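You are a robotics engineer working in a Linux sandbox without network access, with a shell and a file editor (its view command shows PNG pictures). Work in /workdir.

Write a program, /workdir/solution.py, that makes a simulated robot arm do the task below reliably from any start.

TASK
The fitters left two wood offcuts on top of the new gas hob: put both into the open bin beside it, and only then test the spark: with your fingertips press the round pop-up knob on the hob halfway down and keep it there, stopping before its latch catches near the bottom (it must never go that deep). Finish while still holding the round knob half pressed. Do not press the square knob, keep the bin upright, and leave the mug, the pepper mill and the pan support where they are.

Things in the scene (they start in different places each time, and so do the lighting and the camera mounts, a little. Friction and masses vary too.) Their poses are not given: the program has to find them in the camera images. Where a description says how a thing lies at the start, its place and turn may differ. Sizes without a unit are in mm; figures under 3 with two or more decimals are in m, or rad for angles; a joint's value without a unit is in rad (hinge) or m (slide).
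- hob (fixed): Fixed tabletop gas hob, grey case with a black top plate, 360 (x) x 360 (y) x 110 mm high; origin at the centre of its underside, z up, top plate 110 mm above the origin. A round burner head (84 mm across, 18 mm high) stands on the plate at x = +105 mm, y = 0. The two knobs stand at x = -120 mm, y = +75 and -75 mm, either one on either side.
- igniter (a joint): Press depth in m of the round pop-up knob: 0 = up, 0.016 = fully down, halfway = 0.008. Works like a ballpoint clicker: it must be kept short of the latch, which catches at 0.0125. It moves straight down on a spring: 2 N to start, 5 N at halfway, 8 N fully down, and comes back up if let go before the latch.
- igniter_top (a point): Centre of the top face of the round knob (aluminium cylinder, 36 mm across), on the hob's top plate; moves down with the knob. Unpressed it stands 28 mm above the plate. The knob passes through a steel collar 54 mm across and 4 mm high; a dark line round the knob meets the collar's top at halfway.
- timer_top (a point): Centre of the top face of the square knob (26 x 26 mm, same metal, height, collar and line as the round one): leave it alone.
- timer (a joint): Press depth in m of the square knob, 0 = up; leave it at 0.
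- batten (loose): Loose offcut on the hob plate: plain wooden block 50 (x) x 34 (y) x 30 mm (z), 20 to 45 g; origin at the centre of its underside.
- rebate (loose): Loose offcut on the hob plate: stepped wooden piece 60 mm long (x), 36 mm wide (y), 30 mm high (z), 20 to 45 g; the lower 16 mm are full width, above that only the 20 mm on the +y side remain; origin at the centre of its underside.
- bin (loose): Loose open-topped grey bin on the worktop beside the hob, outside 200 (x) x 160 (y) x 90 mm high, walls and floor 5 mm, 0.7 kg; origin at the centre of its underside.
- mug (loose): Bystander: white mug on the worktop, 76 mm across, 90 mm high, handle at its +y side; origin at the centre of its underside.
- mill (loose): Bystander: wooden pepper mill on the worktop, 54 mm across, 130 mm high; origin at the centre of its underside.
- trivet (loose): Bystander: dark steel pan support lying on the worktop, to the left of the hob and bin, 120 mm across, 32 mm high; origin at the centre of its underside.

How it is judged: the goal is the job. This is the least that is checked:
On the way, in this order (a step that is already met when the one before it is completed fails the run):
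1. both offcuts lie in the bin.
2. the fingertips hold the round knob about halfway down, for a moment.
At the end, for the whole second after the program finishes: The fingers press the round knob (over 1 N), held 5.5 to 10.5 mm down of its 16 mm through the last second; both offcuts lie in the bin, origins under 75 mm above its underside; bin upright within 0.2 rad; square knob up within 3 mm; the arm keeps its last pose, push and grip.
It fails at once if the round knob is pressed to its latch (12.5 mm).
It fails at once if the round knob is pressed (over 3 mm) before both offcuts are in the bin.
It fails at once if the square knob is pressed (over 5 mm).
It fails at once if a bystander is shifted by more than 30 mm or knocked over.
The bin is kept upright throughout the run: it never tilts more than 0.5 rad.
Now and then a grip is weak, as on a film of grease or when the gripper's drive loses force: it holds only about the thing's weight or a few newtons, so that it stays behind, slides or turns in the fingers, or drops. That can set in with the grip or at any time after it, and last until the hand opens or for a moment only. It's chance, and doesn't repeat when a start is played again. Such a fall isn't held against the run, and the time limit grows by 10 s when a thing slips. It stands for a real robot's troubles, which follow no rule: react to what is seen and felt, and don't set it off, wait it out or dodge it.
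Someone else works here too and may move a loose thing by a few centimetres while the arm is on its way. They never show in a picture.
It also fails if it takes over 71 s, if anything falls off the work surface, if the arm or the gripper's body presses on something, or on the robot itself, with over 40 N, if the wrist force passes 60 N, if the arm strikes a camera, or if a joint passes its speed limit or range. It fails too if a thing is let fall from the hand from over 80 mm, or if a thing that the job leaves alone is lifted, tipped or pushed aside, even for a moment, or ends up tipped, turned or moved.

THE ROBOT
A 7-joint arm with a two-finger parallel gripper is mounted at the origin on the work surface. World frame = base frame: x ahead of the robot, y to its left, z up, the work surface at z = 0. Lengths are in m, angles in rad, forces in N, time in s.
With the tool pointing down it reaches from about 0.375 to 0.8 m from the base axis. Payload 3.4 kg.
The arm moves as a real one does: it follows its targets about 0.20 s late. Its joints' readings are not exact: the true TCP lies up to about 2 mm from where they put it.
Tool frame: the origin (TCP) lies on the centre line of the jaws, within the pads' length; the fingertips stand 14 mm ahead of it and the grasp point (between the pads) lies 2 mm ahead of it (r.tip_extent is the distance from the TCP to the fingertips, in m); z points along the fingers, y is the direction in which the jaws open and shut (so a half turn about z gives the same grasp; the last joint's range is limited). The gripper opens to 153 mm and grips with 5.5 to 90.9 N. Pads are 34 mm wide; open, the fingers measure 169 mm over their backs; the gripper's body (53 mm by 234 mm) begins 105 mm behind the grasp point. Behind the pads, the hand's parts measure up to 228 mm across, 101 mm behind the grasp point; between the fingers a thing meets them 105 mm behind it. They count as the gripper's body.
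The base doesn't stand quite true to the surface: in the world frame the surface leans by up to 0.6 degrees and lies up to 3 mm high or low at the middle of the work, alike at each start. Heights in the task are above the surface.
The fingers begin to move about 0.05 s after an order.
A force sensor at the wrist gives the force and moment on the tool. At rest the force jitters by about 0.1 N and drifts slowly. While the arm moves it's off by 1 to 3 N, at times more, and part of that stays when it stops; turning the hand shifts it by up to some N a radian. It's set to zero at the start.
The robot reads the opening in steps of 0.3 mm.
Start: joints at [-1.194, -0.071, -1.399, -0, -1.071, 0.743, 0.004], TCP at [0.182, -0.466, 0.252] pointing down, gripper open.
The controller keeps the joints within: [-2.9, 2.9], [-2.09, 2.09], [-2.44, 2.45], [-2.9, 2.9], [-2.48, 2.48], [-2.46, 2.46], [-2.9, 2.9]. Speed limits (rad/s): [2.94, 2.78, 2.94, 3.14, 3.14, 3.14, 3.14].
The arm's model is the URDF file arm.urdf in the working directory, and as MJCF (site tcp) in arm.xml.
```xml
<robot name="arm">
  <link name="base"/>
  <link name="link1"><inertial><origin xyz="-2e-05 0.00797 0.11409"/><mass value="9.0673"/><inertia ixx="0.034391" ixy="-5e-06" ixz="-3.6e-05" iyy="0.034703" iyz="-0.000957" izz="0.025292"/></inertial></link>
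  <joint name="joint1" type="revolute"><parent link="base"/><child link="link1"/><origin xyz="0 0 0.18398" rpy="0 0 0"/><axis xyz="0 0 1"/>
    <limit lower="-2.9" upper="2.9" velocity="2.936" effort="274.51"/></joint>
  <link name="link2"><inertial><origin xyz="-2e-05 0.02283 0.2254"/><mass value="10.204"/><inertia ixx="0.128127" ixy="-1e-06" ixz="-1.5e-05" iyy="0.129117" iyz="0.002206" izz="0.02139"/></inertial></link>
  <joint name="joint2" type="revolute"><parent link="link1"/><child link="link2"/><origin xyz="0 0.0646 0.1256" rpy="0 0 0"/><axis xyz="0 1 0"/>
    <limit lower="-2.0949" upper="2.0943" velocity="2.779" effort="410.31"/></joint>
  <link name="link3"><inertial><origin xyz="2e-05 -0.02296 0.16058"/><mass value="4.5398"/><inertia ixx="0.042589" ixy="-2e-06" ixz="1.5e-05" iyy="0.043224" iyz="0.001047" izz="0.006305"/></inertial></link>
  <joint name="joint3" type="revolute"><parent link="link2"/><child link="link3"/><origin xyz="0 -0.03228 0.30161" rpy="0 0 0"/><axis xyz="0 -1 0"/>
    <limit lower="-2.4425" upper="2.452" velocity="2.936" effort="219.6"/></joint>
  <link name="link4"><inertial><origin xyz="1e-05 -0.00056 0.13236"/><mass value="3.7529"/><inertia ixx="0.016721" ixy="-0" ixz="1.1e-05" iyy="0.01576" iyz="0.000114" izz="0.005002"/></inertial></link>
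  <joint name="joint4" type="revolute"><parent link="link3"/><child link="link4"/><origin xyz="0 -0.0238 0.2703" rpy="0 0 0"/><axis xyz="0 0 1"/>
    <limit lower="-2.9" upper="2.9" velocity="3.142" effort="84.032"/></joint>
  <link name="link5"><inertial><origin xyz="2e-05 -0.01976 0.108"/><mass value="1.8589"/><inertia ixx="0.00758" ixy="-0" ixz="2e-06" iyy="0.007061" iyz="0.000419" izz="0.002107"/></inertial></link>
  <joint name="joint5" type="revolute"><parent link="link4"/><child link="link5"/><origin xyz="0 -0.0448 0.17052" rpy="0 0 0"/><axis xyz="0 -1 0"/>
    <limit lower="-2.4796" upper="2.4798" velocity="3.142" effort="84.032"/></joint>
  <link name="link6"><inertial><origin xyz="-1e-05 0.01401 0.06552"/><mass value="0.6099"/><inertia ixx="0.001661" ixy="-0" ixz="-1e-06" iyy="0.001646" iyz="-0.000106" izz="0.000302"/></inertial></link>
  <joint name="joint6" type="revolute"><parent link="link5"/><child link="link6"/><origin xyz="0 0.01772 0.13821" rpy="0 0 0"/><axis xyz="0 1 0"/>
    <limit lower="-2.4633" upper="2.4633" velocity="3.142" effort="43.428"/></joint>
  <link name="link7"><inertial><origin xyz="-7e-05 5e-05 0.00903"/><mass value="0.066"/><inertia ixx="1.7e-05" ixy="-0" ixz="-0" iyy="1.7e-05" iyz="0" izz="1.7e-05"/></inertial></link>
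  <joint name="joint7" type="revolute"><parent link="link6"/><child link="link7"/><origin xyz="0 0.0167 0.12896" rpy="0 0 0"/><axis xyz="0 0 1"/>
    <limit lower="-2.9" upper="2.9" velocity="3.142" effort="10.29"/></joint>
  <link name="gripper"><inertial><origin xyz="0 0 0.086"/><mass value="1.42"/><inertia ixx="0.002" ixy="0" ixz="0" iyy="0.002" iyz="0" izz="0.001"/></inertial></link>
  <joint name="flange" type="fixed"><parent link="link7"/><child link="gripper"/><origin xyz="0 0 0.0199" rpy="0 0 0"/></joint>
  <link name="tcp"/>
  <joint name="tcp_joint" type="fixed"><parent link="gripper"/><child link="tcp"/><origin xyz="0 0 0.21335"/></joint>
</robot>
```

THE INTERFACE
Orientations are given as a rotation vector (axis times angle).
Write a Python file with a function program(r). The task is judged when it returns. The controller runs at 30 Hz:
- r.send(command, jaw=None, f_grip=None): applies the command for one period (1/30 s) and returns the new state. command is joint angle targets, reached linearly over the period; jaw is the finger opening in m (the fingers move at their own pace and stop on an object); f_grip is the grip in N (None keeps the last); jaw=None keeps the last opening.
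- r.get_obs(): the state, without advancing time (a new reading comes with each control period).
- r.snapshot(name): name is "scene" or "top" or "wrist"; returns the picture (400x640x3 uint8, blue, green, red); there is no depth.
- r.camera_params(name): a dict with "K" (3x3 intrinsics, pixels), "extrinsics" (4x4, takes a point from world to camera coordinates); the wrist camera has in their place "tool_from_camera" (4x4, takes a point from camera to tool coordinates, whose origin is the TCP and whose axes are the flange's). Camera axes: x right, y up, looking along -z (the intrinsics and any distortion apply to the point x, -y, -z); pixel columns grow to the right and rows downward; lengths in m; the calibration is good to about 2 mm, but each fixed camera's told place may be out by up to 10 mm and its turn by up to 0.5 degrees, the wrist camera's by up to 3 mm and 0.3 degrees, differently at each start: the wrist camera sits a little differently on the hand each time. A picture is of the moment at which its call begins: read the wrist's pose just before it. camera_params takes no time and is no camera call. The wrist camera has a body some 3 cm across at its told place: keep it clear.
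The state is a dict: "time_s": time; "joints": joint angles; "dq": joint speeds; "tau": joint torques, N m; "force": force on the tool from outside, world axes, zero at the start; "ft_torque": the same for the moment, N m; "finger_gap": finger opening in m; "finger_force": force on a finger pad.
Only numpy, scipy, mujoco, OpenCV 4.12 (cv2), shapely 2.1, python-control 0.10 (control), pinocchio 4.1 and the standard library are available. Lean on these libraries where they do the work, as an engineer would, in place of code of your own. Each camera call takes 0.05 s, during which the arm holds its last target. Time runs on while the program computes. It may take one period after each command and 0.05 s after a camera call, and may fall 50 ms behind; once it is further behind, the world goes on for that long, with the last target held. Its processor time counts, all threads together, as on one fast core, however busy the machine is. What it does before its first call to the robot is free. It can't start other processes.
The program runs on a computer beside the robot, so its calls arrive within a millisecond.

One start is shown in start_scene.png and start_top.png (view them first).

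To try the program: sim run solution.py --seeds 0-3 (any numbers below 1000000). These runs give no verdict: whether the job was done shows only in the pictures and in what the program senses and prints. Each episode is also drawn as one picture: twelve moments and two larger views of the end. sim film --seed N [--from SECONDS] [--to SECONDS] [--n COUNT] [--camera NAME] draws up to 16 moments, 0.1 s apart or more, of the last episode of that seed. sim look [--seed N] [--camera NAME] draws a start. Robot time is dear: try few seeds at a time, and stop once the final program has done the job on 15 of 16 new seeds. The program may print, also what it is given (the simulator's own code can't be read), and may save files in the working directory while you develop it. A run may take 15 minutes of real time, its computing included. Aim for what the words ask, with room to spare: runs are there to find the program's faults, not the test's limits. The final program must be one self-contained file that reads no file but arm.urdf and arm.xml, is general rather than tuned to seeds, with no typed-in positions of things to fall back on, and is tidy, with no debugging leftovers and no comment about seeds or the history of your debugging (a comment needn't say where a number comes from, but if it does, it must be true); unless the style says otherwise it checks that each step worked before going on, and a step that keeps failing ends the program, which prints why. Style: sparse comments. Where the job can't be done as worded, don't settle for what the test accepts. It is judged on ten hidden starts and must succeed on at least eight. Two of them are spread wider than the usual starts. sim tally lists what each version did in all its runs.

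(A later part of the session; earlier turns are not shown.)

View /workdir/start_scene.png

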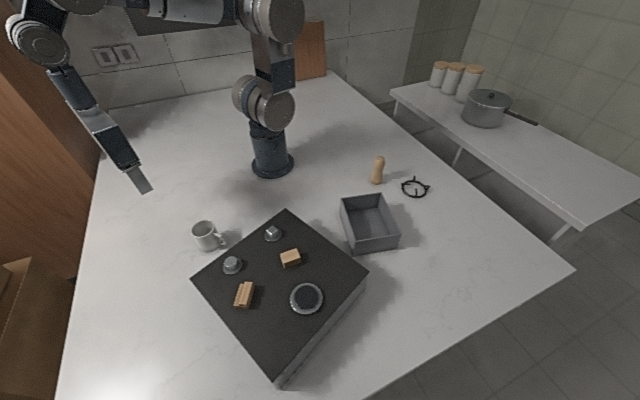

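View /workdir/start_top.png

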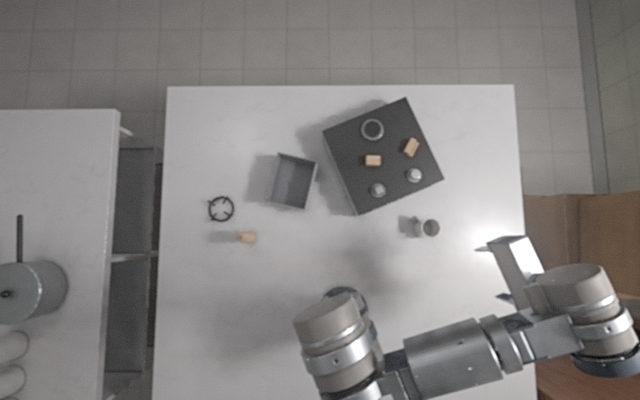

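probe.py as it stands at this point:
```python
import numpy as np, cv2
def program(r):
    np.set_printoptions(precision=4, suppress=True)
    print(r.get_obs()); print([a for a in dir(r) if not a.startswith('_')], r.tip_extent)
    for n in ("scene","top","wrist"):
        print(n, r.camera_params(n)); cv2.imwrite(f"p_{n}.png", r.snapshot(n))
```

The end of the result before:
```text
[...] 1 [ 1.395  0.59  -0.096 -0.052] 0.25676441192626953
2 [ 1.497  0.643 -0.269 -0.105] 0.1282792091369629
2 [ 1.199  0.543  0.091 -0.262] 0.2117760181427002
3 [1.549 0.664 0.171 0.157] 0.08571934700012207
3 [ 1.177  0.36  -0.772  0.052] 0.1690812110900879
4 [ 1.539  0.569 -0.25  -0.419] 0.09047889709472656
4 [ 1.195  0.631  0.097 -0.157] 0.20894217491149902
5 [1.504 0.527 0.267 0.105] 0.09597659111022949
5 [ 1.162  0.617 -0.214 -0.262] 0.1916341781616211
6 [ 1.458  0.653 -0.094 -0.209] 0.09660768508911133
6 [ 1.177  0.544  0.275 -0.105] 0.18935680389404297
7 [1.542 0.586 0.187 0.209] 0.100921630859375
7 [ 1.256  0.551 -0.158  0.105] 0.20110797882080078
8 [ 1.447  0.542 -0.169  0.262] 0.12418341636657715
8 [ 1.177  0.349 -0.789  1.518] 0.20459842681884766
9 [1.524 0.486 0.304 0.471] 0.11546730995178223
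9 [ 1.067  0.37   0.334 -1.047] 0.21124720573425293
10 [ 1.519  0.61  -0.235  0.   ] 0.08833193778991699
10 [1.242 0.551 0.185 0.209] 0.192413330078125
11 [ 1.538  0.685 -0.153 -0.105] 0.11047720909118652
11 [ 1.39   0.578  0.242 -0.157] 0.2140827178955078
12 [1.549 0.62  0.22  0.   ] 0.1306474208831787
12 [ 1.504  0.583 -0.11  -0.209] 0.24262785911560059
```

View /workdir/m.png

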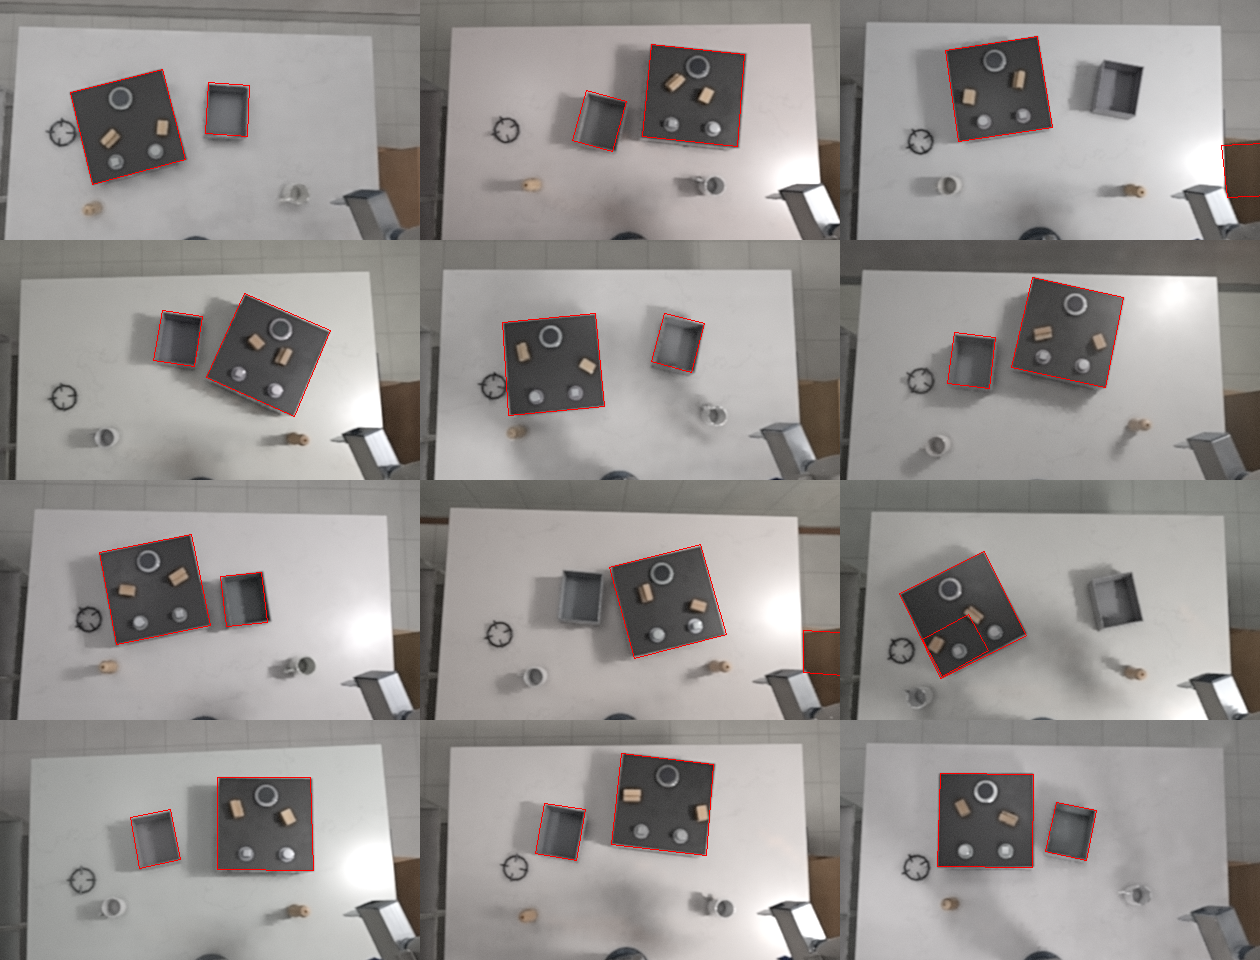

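```bash
cd /workdir; cat > tail.py <<'E'
import pickle, os
def program(r):
    np.set_printoptions(precision=4, suppress=True, linewidth=150)
    a = Arm(r); V = {}
    def keep(n, cam):
        v = a.view(cam); V[n] = (v.image, v.K, v.E, a.pos, a.yaw); return v
    top = keep('top', 'top'); keep('scene', 'scene')
    _, hx, hy, hyaw = search_rect(top, .11, (.36, .36), 1)
    t2 = View(top.image.copy(), top.K, top.E)
    p = (np.array([[1,1],[1,-1],[-1,-1],[-1,1]])*.185)@rot(hyaw).T+[hx,hy]
    cv2.fillPoly(t2.image, [top.project(np.c_[p,[.11]*4]).round().astype(np.int32)], (150,150,150))
    _, bx, by, byaw = search_rect(t2, .09, (.2, .16), 1, corner=(.3,-.45), shape=(110,180))
    print(hx,hy,hyaw,bx,by,byaw)
    h = np.array([hx,hy])
    def at(n, xy, z, yaw, T=1.2, jaw=None):
        a.move(np.r_[xy, z], yaw, T); a.wait(.6, jaw=jaw); keep(n, 'wrist'); print(n, (a.fk(a.obs['joints'])[0]-a.pos)*1000, a.obs['force'], a.q)
    a.move(a.pos+[0,0,.06], a.yaw, .6)
    at('hob', h+rot(hyaw)@[-.03,0], .36, hyaw, 2.2)
    w = (cv2.cvtColor(top.image, cv2.COLOR_BGR2HSV)[...,1] > 60).astype(np.uint8)
    o = top.ortho(.135, h-.25, (250,250), .002, w)
    n, _, st, c = cv2.connectedComponentsWithStats(o)
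    for i in range(1,n):
        xy = h-.25+c[i]*.002
        if st[i,4]>150 and np.abs(rot(-hyaw)@(xy-h)).max()<.18:
            at(f'wood{i}', xy, .21, hyaw, jaw=.075)
    for s in (1,-1):
        at(f'knob{s}', h+rot(hyaw)@[-.12-.03,.075*s], .19, hyaw, jaw=.075)
    at('knobc', h+rot(hyaw)@[-.12,-.075], .17, hyaw, jaw=0)
    a.move(a.pos+[0,0,.05], a.yaw, .6)
    at('bin', [bx,by], .22, byaw, 1.6, jaw=.035)
    at('bin90', [bx,by], .22, byaw+np.pi/2, 1.6, jaw=.035)
    keep('top2','top'); keep('scene2','scene')
    pickle.dump((V, np.array(LOG)), open(f'data/p{len(os.listdir("data"))}.pkl','wb'))
E
cat core.py tail.py > probe.py; sim run probe.py --seeds 0; sim run probe.py --seeds 9;  sim run probe.py --seeds 4; python3 -c "
import pickle,cv2,numpy as np
for k in range(3):
    V,L=pickle.load(open(f'data/p{k}.pkl','rb'))
    im=[v[0] for n,v in V.items() if n not in('top','scene','top2')];im+=[im[0]*0]*9
    cv2.imwrite(f'm{k}.png',np.vstack([np.hstack(im[i:i+3]) for i in range(0,9,3)]))"
```

View /workdir/m0.png

View /workdir/m1.png

View /workdir/m2.png

```text
seed 0: ran (19.42 s, 0.12 s of it while the program computed)
  peaks (forces smoothed over 0.04 s; joint_speed as a share of its limit): {'wrist_N': 1.76, 'joint_speed': 0.56}
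  printed:
    0.5672670762499324 -0.11128932166819472 -0.20943951023931956 0.5951831086337223 0.2839401797630889 0.10471975511965978
    hob [-0.0726 -0.2603  0.0137] [-8.4049 -2.586  -0.3545] [-0.1895  0.109  -1.0225  0.     -1.01    1.0001  0.02  ]
    wood1 [0.0658 0.3263 0.4738] [-8.3425 -2.5883  0.0028] [-0.3706  0.4998 -0.8956 -0.     -0.7839  0.9623 -0.1611]
    wood4 [ 0.1118 -0.5301 -0.0966] [-7.8913 -2.3666 -0.1558] [-0.0816  0.1747 -1.2503  0.     -0.9381  0.7784  0.1279]
    knob1 [ 0.1349 -0.0973 -0.0922] [-8.2808 -2.6809 -0.0519] [-0.0112 -0.2558 -1.6766  0.     -1.1331  0.5876  0.1982]
    knob-1 [ 0.1732  0.4662 -0.0003] [-8.0568 -2.4287  0.0169] [-0.3579 -0.2651 -1.6838 -0.     -1.1378  0.5851 -0.1485]
    knobc [-0.0336  0.0158  0.032 ] [-8.2337 -2.1472  0.0283] [-0.3484 -0.1732 -1.6506 -0.     -1.0838  0.5804 -0.1389]
    bin [ 0.1963 -0.8416  0.0887] [-9.1668 -4.7701 -0.1032] [ 0.448   0.396  -0.995   0.     -0.8374  0.9132  0.3432]
    bin90 [0.0244 0.0222 0.067 ] [ -5.9783 -16.7207  -0.4259] [ 0.448   0.396  -0.995  -0.     -0.8374  0.9132 -1.2276]
seed 0 drawn, picture: /workdir/pics/film_2_0.png
1 run
seed 9: ran (19.43 s, 0.13 s of it while the program computed)
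  peaks (forces smoothed over 0.04 s; joint_speed as a share of its limit): {'wrist_N': 1.77, 'joint_speed': 0.56}
  printed:
    0.505017603887905 0.31938293868263723 0.5235987755982988 0.550073355881523 -0.2489945144087048 -1.2566370614359172
    hob [ 0.2979 -0.5913 -0.0407] [-2.7524  4.484  -0.2455] [ 0.5693  0.1658 -0.9681  0.     -0.9794  1.0282  0.0457]
    wood1 [0.1082 0.1545 0.3209] [-3.0921  4.2865 -0.2834] [ 0.5112  0.1178 -1.3066 -0.     -0.9683  0.749  -0.0124]
    wood4 [ 0.2443 -0.2428 -0.0279] [-2.9349  4.0368 -0.3789] [ 0.8209  0.1071 -1.317   0.     -0.9732  0.7443  0.2973]
    knob1 [ 0.0748  0.1164 -0.086 ] [-2.9142  4.6169 -0.1971] [ 0.7458 -0.1906 -1.6241 -0.     -1.1053  0.6028  0.2222]
    knob-1 [-0.1066  0.3002  0.0295] [-3.0953  4.5753 -0.3199] [ 0.4143 -0.2139 -1.643  -0.     -1.1167  0.5959 -0.1093]
    knobc [-0.0032 -0.0157  0.0584] [-3.0566  4.1043 -0.0513] [ 0.4212 -0.1219 -1.6067 -0.     -1.0638  0.593  -0.1024]
    bin [0.1862 0.7531 0.0378] [ 0.0611 -0.2431 -0.2204] [-0.422   0.2284 -1.1752 -0.     -0.9202  0.8178  0.8347]
    bin90 [-0.0133  0.0061  0.0084] [-2.41    4.4879  0.2167] [-0.422   0.2284 -1.1752 -0.     -0.9202  0.8178 -0.7361]
seed 9 drawn, picture: /workdir/pics/film_3_9.png
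1 run
seed 4: ran (19.51 s, 0.21 s of it while the program computed)
  peaks (forces smoothed over 0.04 s; joint_speed as a share of its limit): {'wrist_N': 1.55, 'joint_speed': 0.56}
  printed:
    0.564915490283049 -0.2651879807154363 -0.47123889803846897 0.6437622676004418 0.07986618976523702 -0.15707963267948966
    hob [-0.1498 -0.1915  0.009 ] [ 3.1541 -1.4411  0.1681] [-0.4341  0.2453 -0.8893  0.     -0.9359  1.0711  0.0371]
    wood1 [0.143  0.0398 0.3344] [ 2.8762 -1.3209  0.0668] [-0.4976  0.2981 -1.121  -0.     -0.8827  0.8397 -0.0263]
    wood2 [-0.145  -0.3315  0.0407] [ 3.0612 -1.6955 -0.0845] [-0.321   0.3314 -1.0849  0.     -0.8672  0.8581  0.1502]
    knob1 [ 0.125  -0.1111 -0.1383] [ 2.8774 -1.7675  0.3708] [-0.2691 -0.1174 -1.5632  0.     -1.0683  0.6275  0.2021]
    knob-1 [0.2822 0.3907 0.0087] [ 2.7256 -1.435  -0.0809] [-0.5825 -0.1357 -1.5788 -0.     -1.077   0.6215 -0.1113]
    knobc [ 0.1364 -0.0669  0.0666] [ 2.6207 -1.4448  0.0747] [-0.576  -0.0441 -1.5384 -0.     -1.0259  0.6214 -0.1047]
    bin [-0.052  -0.7398  0.0531] [ 3.793  -1.722   0.3082] [ 0.1263  0.363  -1.0313  0.     -0.8547  0.8926  0.2834]
    bin90 [ 0.0085 -0.0099  0.0274] [8.2674 2.9718 0.1373] [ 0.1263  0.363  -1.0313 -0.     -0.8547  0.8926 -1.2874]
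seed 4 drawn, picture: /workdir/pics/film_4_4.png
1 run
```

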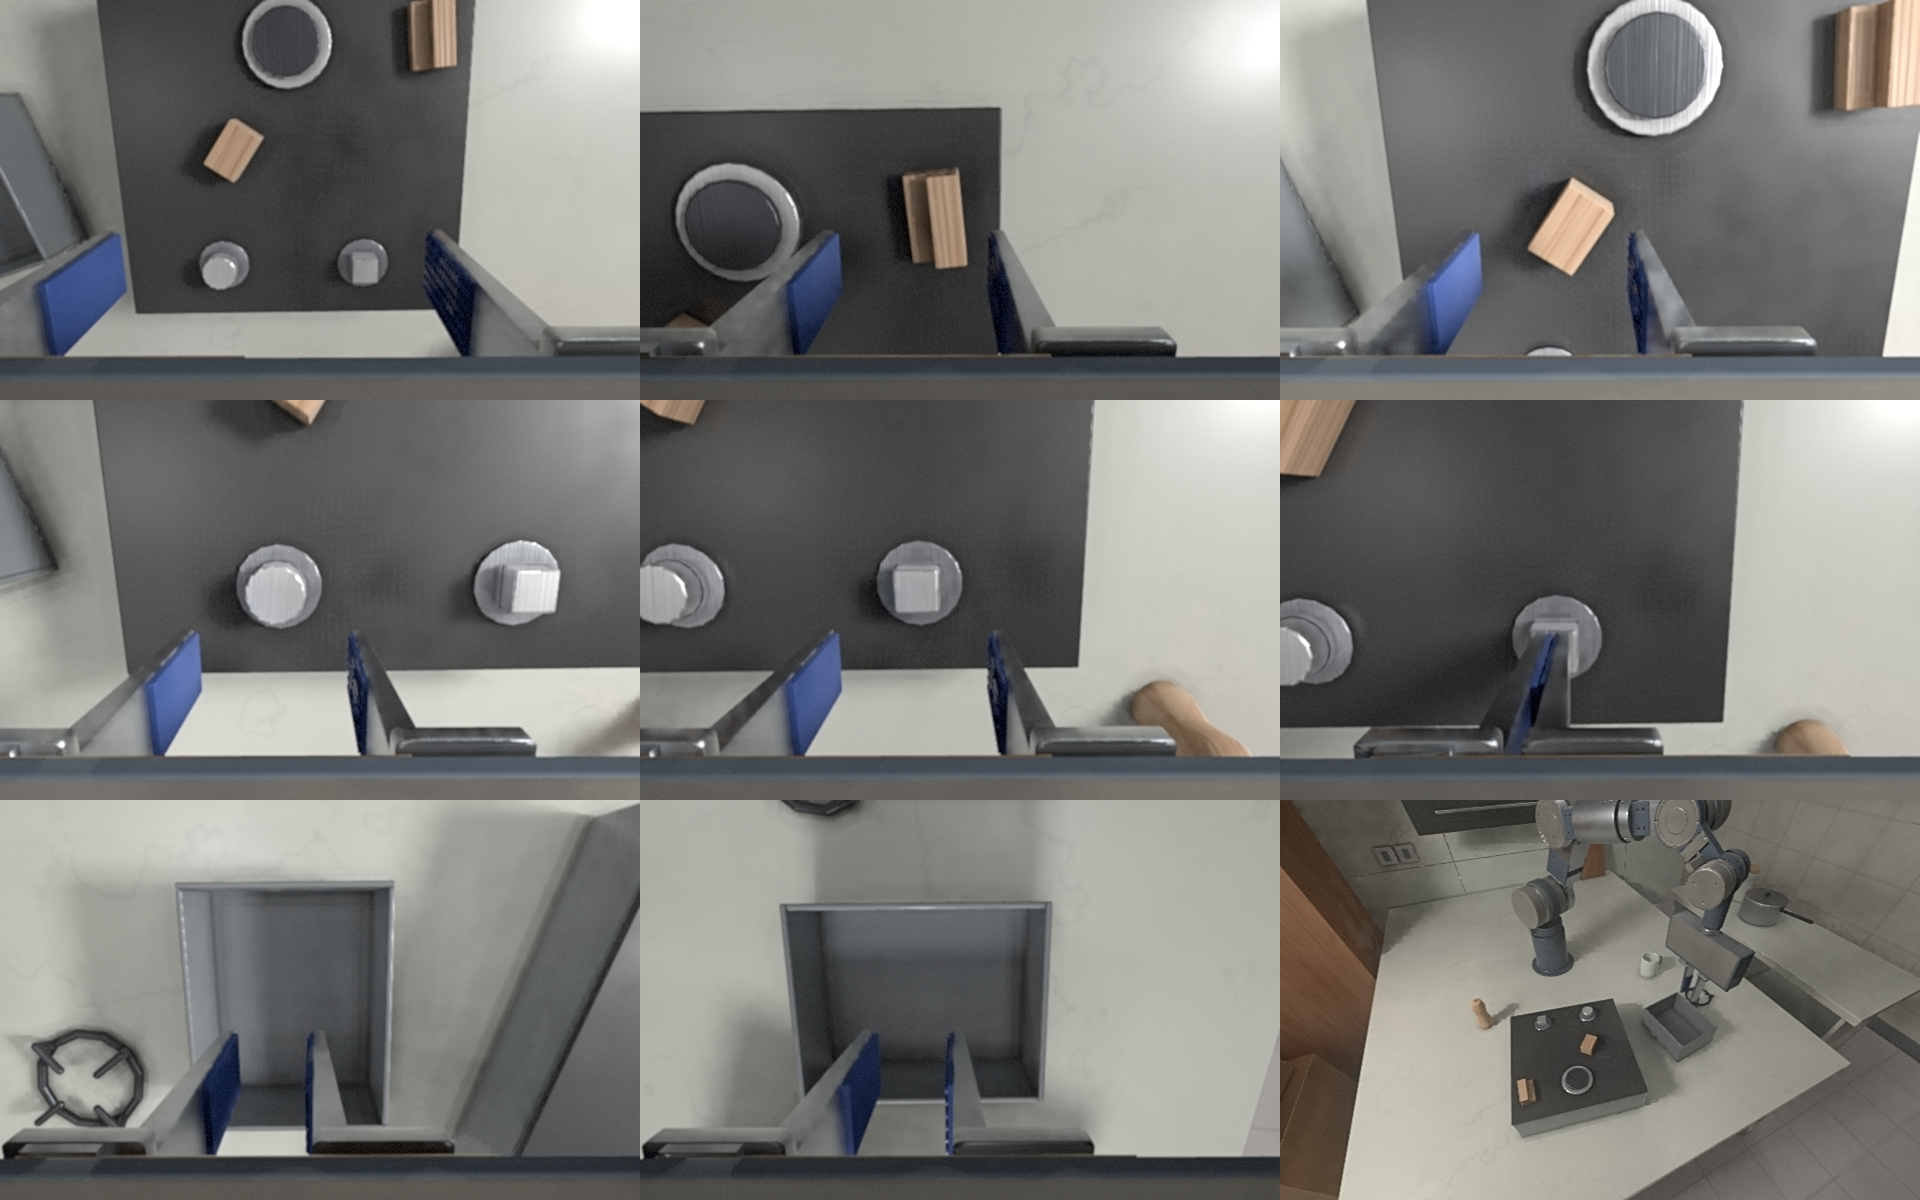

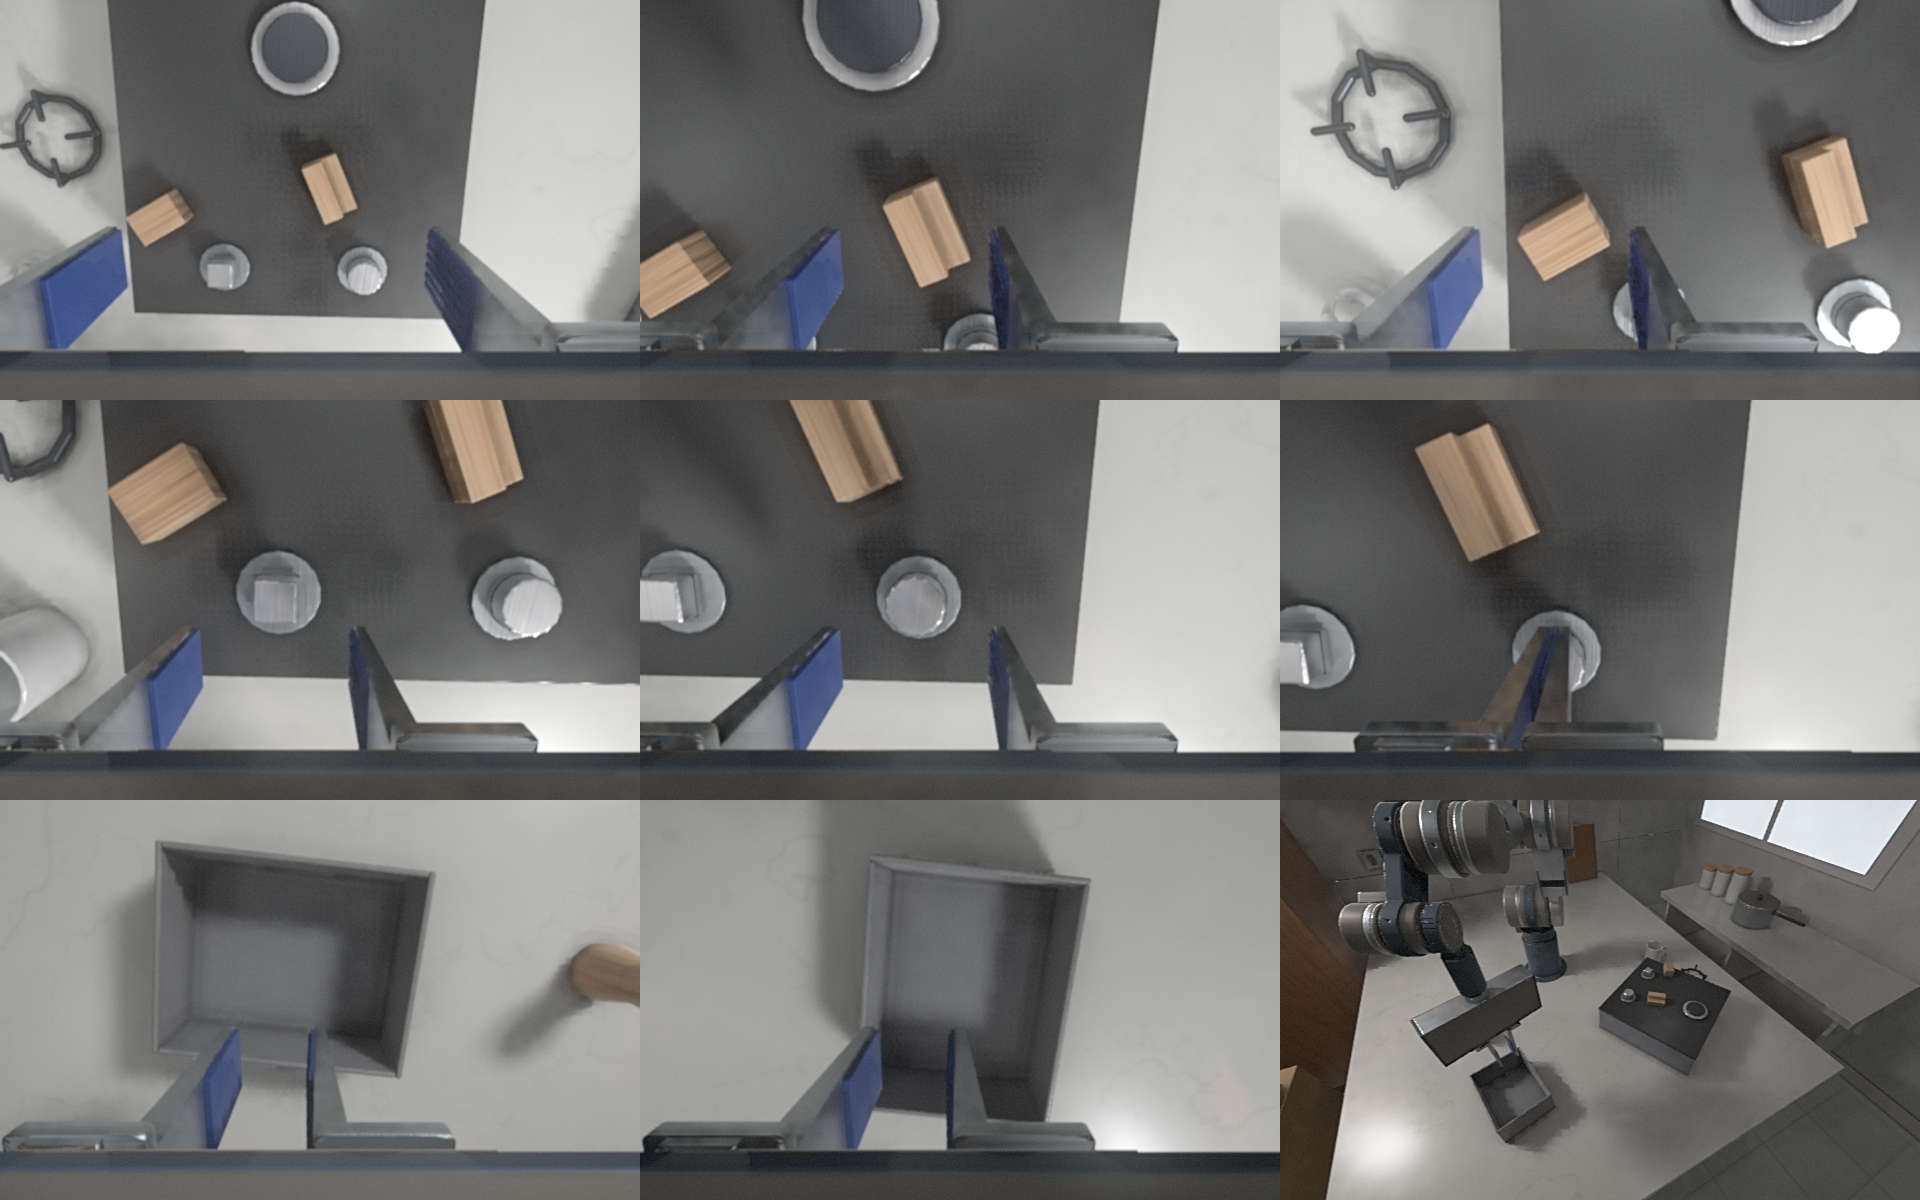

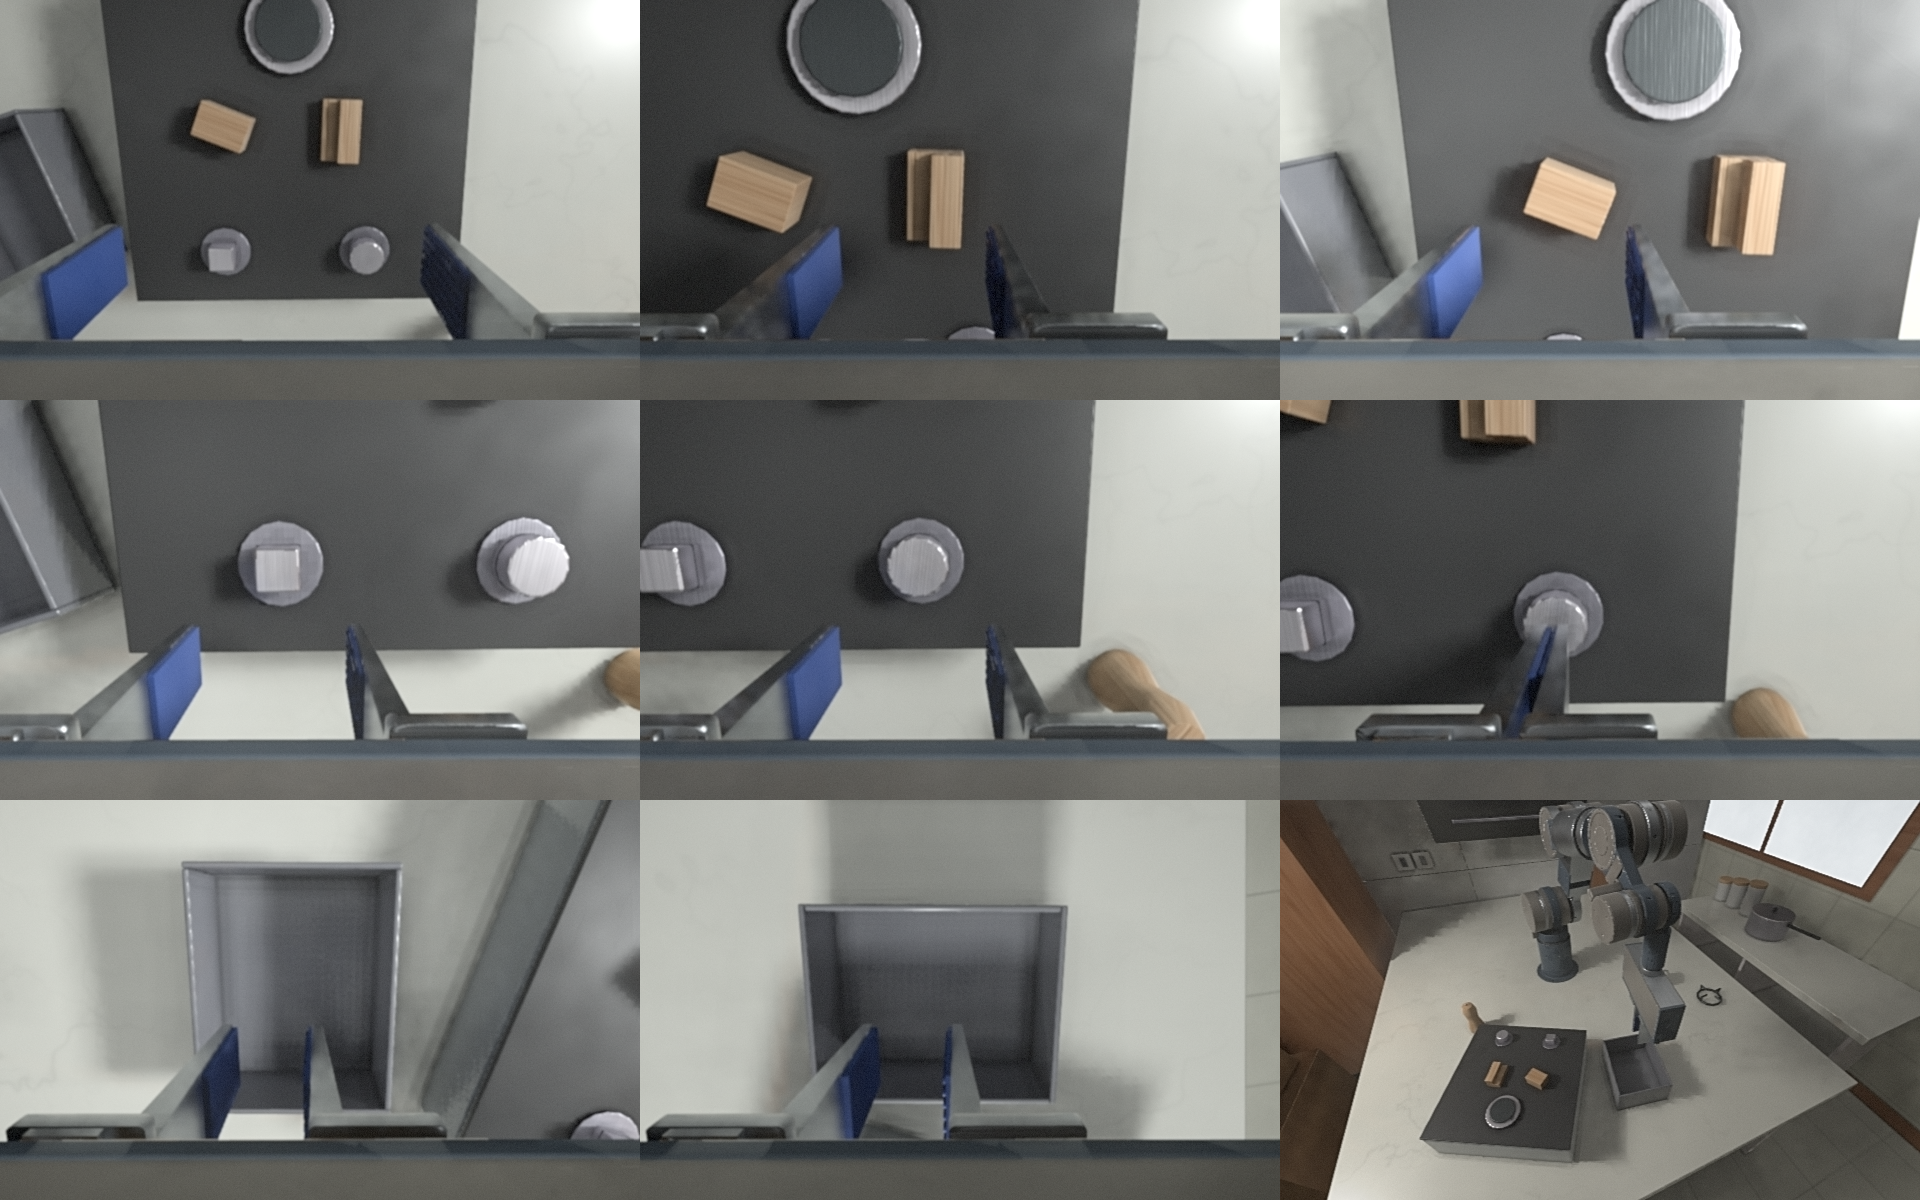

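```bash
cd /workdir; python3 -c "
import pickle,cv2,numpy as np
np.set_printoptions(precision=1,suppress=True,linewidth=160)
V,L=pickle.load(open('data/p0.pkl','rb'))
for l in L[90:200:2]: print('%.2f'%l[0],l[1:4]*1000,(l[4:7]-l[1:4])*1000,l[7:10],'%.1f %.1f'%(l[10]*1000,l[11]))
print()
for l in L[370:430:2]: print('%.2f'%l[0],l[1:4]*1000,(l[4:7]-l[1:4])*1000,l[7:10],'%.1f %.1f'%(l[10]*1000,l[11]))
o=[]
for k in range(3):
    V,L=pickle.load(open(f'data/p{k}.pkl','rb'));print(L[:,9].min(),L[:,9].max(),V['hob'][1])
    r=[]
    for n in ('top','hob','knobc'):
        im=cv2.GaussianBlur(V[n][0],(3,3),0).astype(float);c=(im[...,2]-im[...,0])/(im.sum(2)+30)
        r.append(np.clip(c*1000,0,255))
    o.append(np.hstack(r))
cv2.imwrite('m.png',np.vstack(o))
"
```

View /workdir/m.png

```text
3.26 [ 537.9 -105.1  360. ] [-0.5 -1.4 -0.2] [-7.8 -2.6 -0.1] 152.9 0.0
3.33 [ 537.9 -105.1  360. ] [-0.4 -1.2 -0.1] [-7.9 -2.9 -0.2] 152.9 0.0
3.39 [ 537.9 -105.1  360. ] [-0.3 -1.  -0.1] [-8.2 -2.8 -0. ] 152.9 0.0
3.46 [ 537.9 -105.1  360. ] [-0.3 -0.7 -0. ] [-8.2 -2.6 -0. ] 152.9 0.0
3.52 [ 537.9 -105.1  360. ] [-0.2 -0.5 -0. ] [-8.1 -2.5 -0.2] 152.9 0.0
3.59 [ 537.9 -105.1  360. ] [-0.1 -0.3 -0. ] [-8.4 -2.4 -0.2] 152.9 0.0
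3.71 [ 537.9 -105.1  360. ] [-0.1 -0.1  0. ] [-8.3 -2.6 -0.3] 152.9 0.0
3.77 [ 538.5 -105.7  359.2] [-0.7  0.5  0.8] [-8.3 -2.6 -0.3] 152.9 0.0
3.84 [ 540.5 -107.7  356.8] [-2.5  2.6  3.1] [-8.3 -2.5 -0.1] 152.9 0.0
3.91 [ 544.5 -111.8  351.9] [-5.9  6.5  7.5] [-8.2 -2.2 -0.2] 152.9 0.0
3.98 [ 550.4 -118.2  344.5] [-10.5  11.8  13.6] [-9.2 -2.   0.4] 152.9 0.0
4.04 [ 558.4 -127.   334.4] [-15.2  17.6  20.4] [-8.9 -1.8  1.4] 152.9 0.0
4.11 [ 567.9 -138.   322.1] [-19.8  23.6  27.1] [-8.1 -2.1  1.4] 152.9 0.0
4.17 [ 578.6 -151.1  308. ] [-23.8  29.3  32.9] [-8.7 -3.2  1. ] 152.9 0.0
4.24 [ 589.8 -165.6  292.8] [-27.   34.5  37.4] [-8.1 -2.7  1.4] 152.9 0.0
4.31 [ 600.9 -180.9  277.2] [-28.8  38.6  40.4] [-8.4 -1.7 -0. ] 152.9 0.0
4.38 [ 611.4 -196.3  262. ] [-29.2  41.2  41.6] [-9.9 -0.2  0.3] 152.9 0.0
4.44 [ 620.8 -211.   247.9] [-28.1  41.8  40.7] [-8.2 -2.6 -0.1] 152.9 0.0
4.51 [ 628.7 -224.2  235.6] [-25.9  40.3  37.8] [-7.2 -2.2 -1.1] 152.9 0.0
4.58 [ 635.  -235.1  225.5] [-22.7  36.6  33.1] [-7.7 -2.3 -1.3] 152.9 0.0
4.64 [ 639.6 -243.3  218.1] [-18.9  31.1  26.8] [-6.2 -2.7 -1. ] 152.9 0.0
4.71 [ 642.5 -248.7  213.2] [-14.6  24.1  19.7] [-8.3 -4.4 -0.1] 152.9 0.0
4.78 [ 643.9 -251.5  210.8] [-10.3  16.6  12.5] [-8.5 -4.4 -0.5] 152.9 0.0
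4.84 [ 644.4 -252.3  210. ] [-6.5  9.8  6.1] [-7.7 -3.9 -1.1] 152.9 0.0
4.91 [ 644.4 -252.3  210. ] [-4.1  5.   1.8] [-7.2 -3.4 -0.8] 152.9 0.0
4.97 [ 644.4 -252.3  210. ] [-2.4  2.5  0.3] [-8.  -3.3 -0.9] 148.1 0.0
5.04 [ 644.4 -252.3  210. ] [-1.3  1.5  0.4] [-8.2 -3.  -0.5] 135.8 0.0
5.11 [ 644.4 -252.3  210. ] [-0.5  1.1  1.2] [-8.6 -2.6 -0.4] 121.8 0.0
5.17 [ 644.4 -252.3  210. ] [-0.   1.   1.6] [-8.5 -3.1 -0.2] 107.0 0.0
5.24 [ 644.4 -252.3  210. ] [0.2 0.9 1.7] [-8.3 -2.8  0.2] 92.3 0.0
5.31 [ 644.4 -252.3  210. ] [0.2 0.7 1.5] [-8.2 -2.8 -0.3] 80.0 0.0
5.38 [ 644.4 -252.3  210. ] [0.2 0.6 1.1] [-8.4 -2.3  0. ] 76.3 0.0
5.44 [ 644.4 -252.3  210. ] [0.1 0.4 0.6] [-8.4 -2.6  0.1] 75.2 0.0
5.56 [ 644.4 -252.3  210. ] [0.  0.1 0.2] [-8.1 -2.6  0.1] 74.9 0.0
5.62 [ 644.2 -251.2  210. ] [ 0.1 -1.   0.1] [-8.3 -2.5 -0.1] 74.9 0.0
5.69 [ 643.8 -247.5  210. ] [ 0.5 -4.7  0.1] [-8.3 -2.6 -0. ] 74.9 0.0
5.76 [ 642.8 -240.3  210. ] [  1.4 -11.6   0.1] [-8.1 -3.4  0.1] 74.9 0.0
5.83 [ 641.2 -229.3  210. ] [  2.9 -20.6  -0.1] [-7.8 -4.   0.1] 74.9 0.0
5.89 [ 638.8 -214.6  210. ] [  4.6 -30.1  -0.3] [-7.8 -5.   0.7] 74.9 0.0
5.96 [ 635.4 -196.8  210. ] [  6.7 -39.1  -0.4] [-6.9 -3.7  0.6] 74.9 0.0
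6.03 [ 630.8 -176.8  210. ] [  9.3 -46.7  -0.5] [-7.9 -3.   1.1] 74.9 0.0
6.09 [ 625.3 -155.7  210. ] [ 12.1 -52.4  -0.3] [-7.2 -2.5 -0.2] 74.9 0.0
6.16 [ 618.8 -134.5  210. ] [ 14.9 -55.8  -0.2] [-9.  -3.2  0.7] 74.9 0.0
6.22 [ 611.9 -114.4  210. ] [ 17.3 -56.3  -0.1] [-9.2 -4.8  0.7] 74.9 0.0
6.29 [604.9 -96.2 210. ] [ 18.6 -54.2   0. ] [-9.7 -4.3  1.1] 74.9 0.0
6.36 [598.4 -80.6 210. ] [ 18.8 -49.5   0.1] [-8.3 -2.8 -0. ] 74.9 0.0
6.42 [592.7 -68.2 210. ] [ 17.7 -42.7   0.2] [-9.6 -2.1 -1.4] 74.9 0.0
6.49 [588.4 -59.2 210. ] [ 15.3 -34.7   0.2] [-10.   -1.6  -1.7] 74.9 0.0
6.56 [585.5 -53.4 210. ] [ 12.  -26.    0.3] [-10.8  -3.6  -0.3] 74.9 0.0
6.62 [584.  -50.5 210. ] [  8.3 -17.5   0.4] [-9.1 -1.4  0.1] 74.9 0.0
6.69 [583.5 -49.6 210. ] [  5.  -10.2   0.4] [-6.8 -1.3  0.3] 74.9 0.0
6.76 [583.5 -49.6 210. ] [ 2.7 -5.4  0.5] [-8.9 -2.   0.1] 74.9 0.0
6.83 [583.5 -49.6 210. ] [ 1.7 -3.   0.4] [-8.1 -2.2 -0.1] 74.9 0.0
6.89 [583.5 -49.6 210. ] [ 1.3 -2.   0.3] [-8.2 -2.3  0.3] 74.9 0.0
6.96 [583.5 -49.6 210. ] [ 1.  -1.7  0.1] [-8.4 -2.4 -0. ] 74.9 0.0

12.84 [ 434.3 -159.7  170. ] [-0.  0.  0.] [-8.2 -2.2  0.1] 0.3 0.0
12.96 [ 434.3 -159.7  170.1] [ 0.  0. -0.] [-8.1 -2.3  0.1] 0.3 0.0
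13.03 [ 434.3 -159.7  171.8] [-0.  -0.  -1.8] [-8.1 -2.4 -0. ] 0.3 0.0
13.09 [ 434.3 -159.7  176.7] [ 0.1 -0.  -6.5] [-8.1 -2.1 -0.2] 0.3 0.0
13.16 [ 434.3 -159.7  184.9] [  0.4  -0.1 -13.7] [-7.6 -2.5 -0.3] 0.3 0.0
13.22 [ 434.3 -159.7  195. ] [ -0.3   0.1 -21. ] [-8.4 -2.7 -1.2] 0.3 0.0
13.29 [ 434.3 -159.7  205.1] [ -0.8   0.3 -25.4] [-8.  -2.6 -2.1] 0.3 0.0
13.36 [ 434.3 -159.7  213.3] [ -0.4   0.2 -25.2] [-7.3 -2.7 -1. ] 0.3 0.0
13.43 [ 434.3 -159.7  218.2] [  0.6  -0.2 -20.3] [-7.7 -1.3  0.9] 0.3 0.0
13.49 [ 434.3 -159.7  219.9] [  1.7  -0.6 -12.6] [-9.2 -2.1  0.2] 0.3 0.0
13.56 [ 434.3 -159.7  220. ] [ 2.3 -0.9 -5.6] [-8.3 -2.4  0.5] 0.3 0.0
13.62 [ 435.  -159.1  220. ] [ 1.5 -1.5 -1.9] [-8.4 -2.8  0.1] 0.3 0.0
13.69 [ 437.3 -157.   220. ] [-1.5 -3.1 -0.6] [-8.1 -2.5  0.1] 0.3 0.0
13.76 [ 441.9 -152.7  220. ] [-6.7 -6.5 -0.7] [-8.2 -3.  -0.1] 0.3 0.0
13.82 [ 449.3 -145.7  220. ] [-13.6 -11.8  -1. ] [-9.7 -3.2 -0.5] 0.3 0.0
13.89 [ 459.5 -135.3  220. ] [-20.8 -18.9  -1.1] [-9.4 -3.5 -0.4] 0.3 0.0
13.96 [ 472.3 -121.3  220. ] [-27.6 -27.7  -0.8] [-11.2  -4.    1.3] 0.3 0.0
14.03 [ 487.3 -103.3  220. ] [-33.9 -37.7  -0.4] [-10.7  -4.5   0.1] 0.3 0.0
14.09 [503.8 -81.1 220. ] [-39.4 -48.6  -0.1] [-10.8  -3.2   1.8] 0.3 0.0
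14.16 [520.9 -54.9 220. ] [-43.4 -60.1  -0. ] [-9.5 -2.2  0.2] 0.3 0.0
14.22 [537.7 -24.8 220. ] [-45.4 -71.5  -0. ] [-8.2 -3.5 -0.6] 0.3 0.0
14.29 [553.3   8.4 220. ] [-44.9 -82.2  -0. ] [-8.4 -3.6  1.1] 0.3 0.0
14.36 [567.1  44.  220. ] [-42.1 -91.4  -0.1] [-8.9 -5.2 -0.3] 0.3 0.0
14.43 [578.3  80.8 220. ] [-37.1 -98.2  -0. ] [-9.5 -4.3 -1.1] 0.3 0.0
14.49 [586.8 117.5 220. ] [ -30.6 -101.9    0. ] [-8.6 -3.1  0.8] 0.3 0.0
14.56 [592.5 152.8 220. ] [ -23.4 -102.2   -0.1] [-7.2 -4.1 -0.4] 0.3 0.0
14.62 [595.9 185.4 220. ] [-16.2 -98.8  -0.2] [-8.9 -4.8 -0.2] 0.3 0.0
14.69 [597.3 214.  220. ] [ -9.7 -91.8  -0.3] [-8.3 -4.1 -0.1] 0.3 0.0
14.76 [597.5 238.  220. ] [ -4.6 -81.7  -0.4] [-9.4 -3.2  1. ] 0.3 0.0
14.82 [597.  256.8 220. ] [ -1.1 -69.2  -0.6] [-11.2  -2.4   0.2] 0.3 0.0
-2.657449445280418 1.9876437420155828 [[428.9   0.  315.6]
 [  0.  428.9 205.8]
 [  0.    0.    1. ]]
-3.1590144065639487 3.3959440929223272 [[428.9   0.  315.6]
 [  0.  428.9 205.8]
 [  0.    0.    1. ]]
-2.356243478276988 3.8550043340463005 [[428.9   0.  315.6]
 [  0.  428.9 205.8]
 [  0.    0.    1. ]]
[ WARN:0@0.223] global loadsave.cpp:1063 imwrite_ Unsupported depth image for selected encoder is fallbacked to CV_8U.
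```

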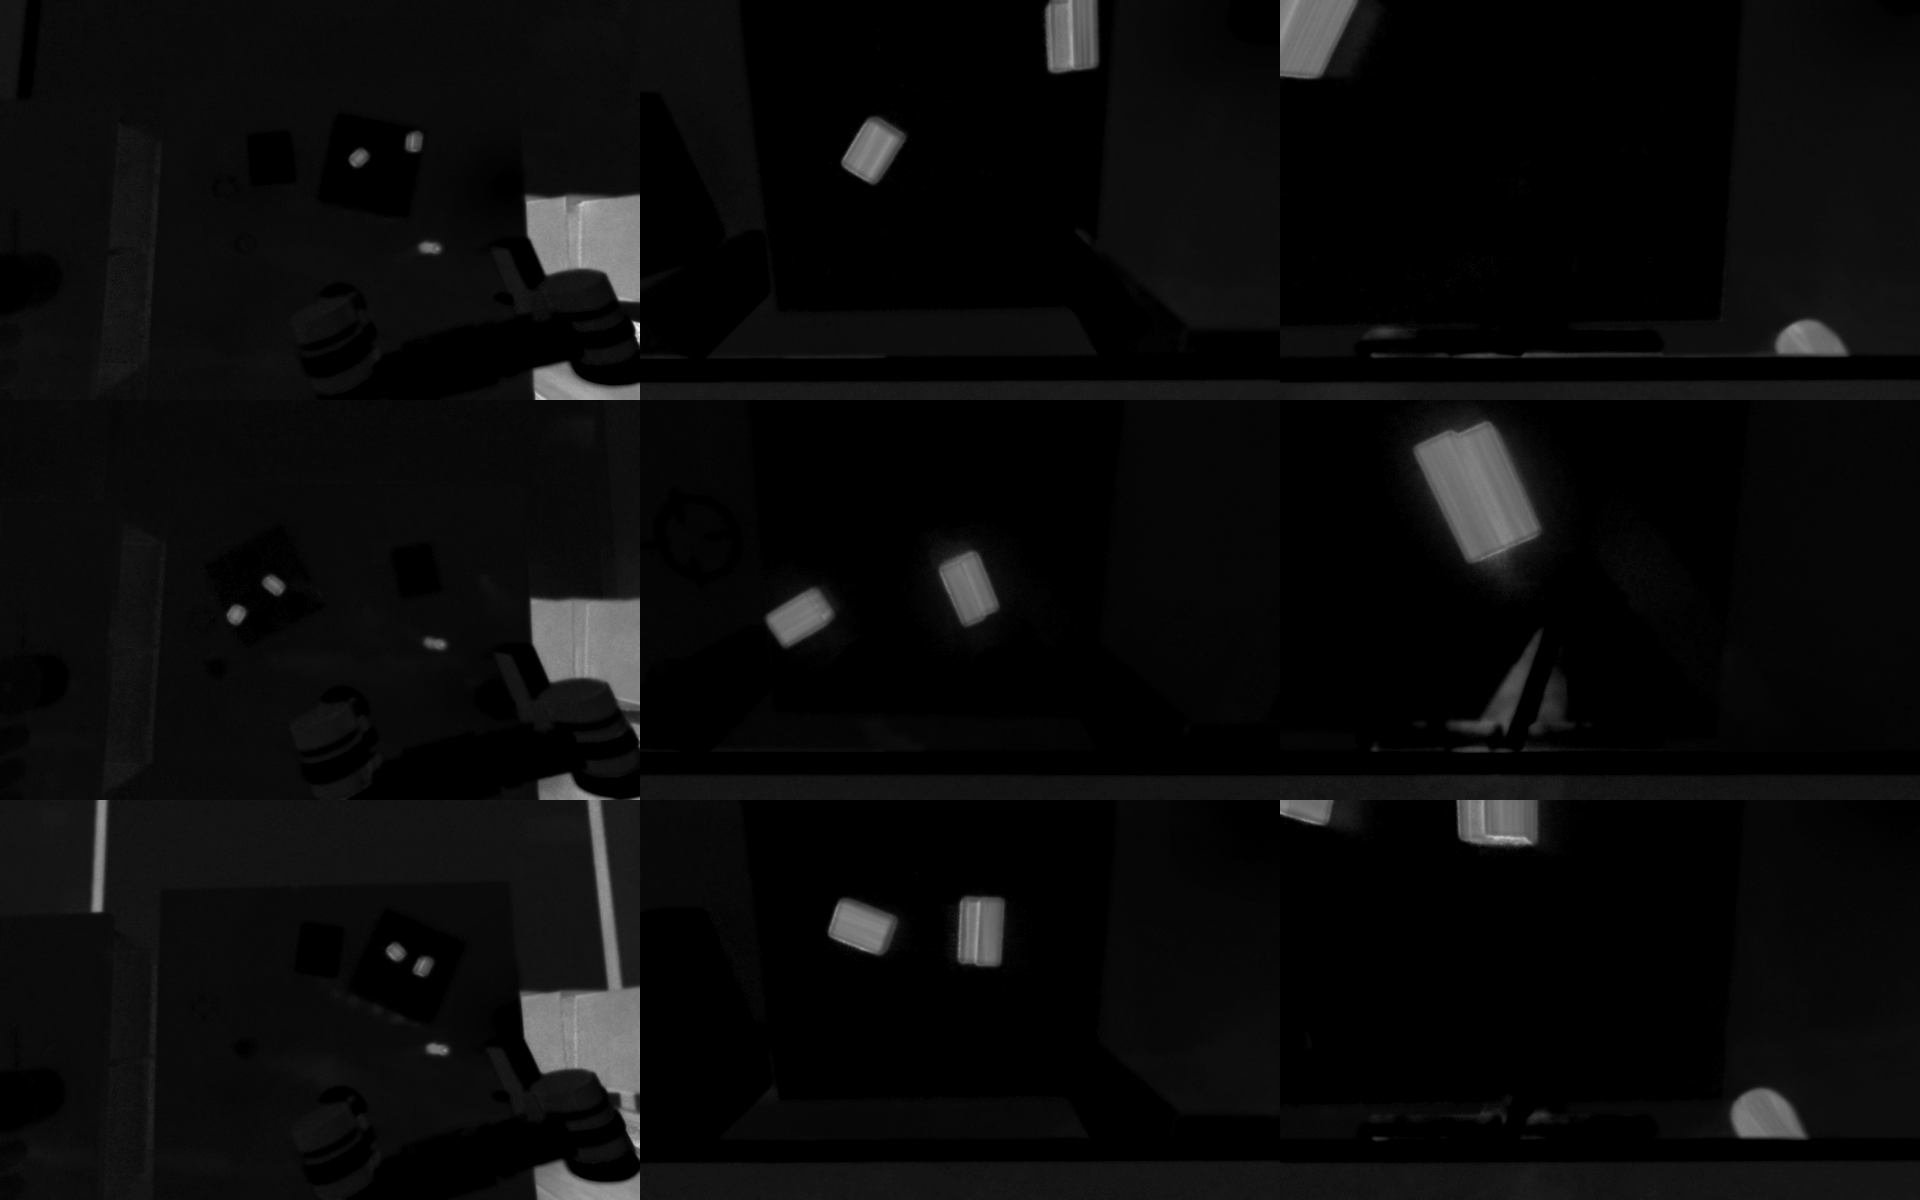

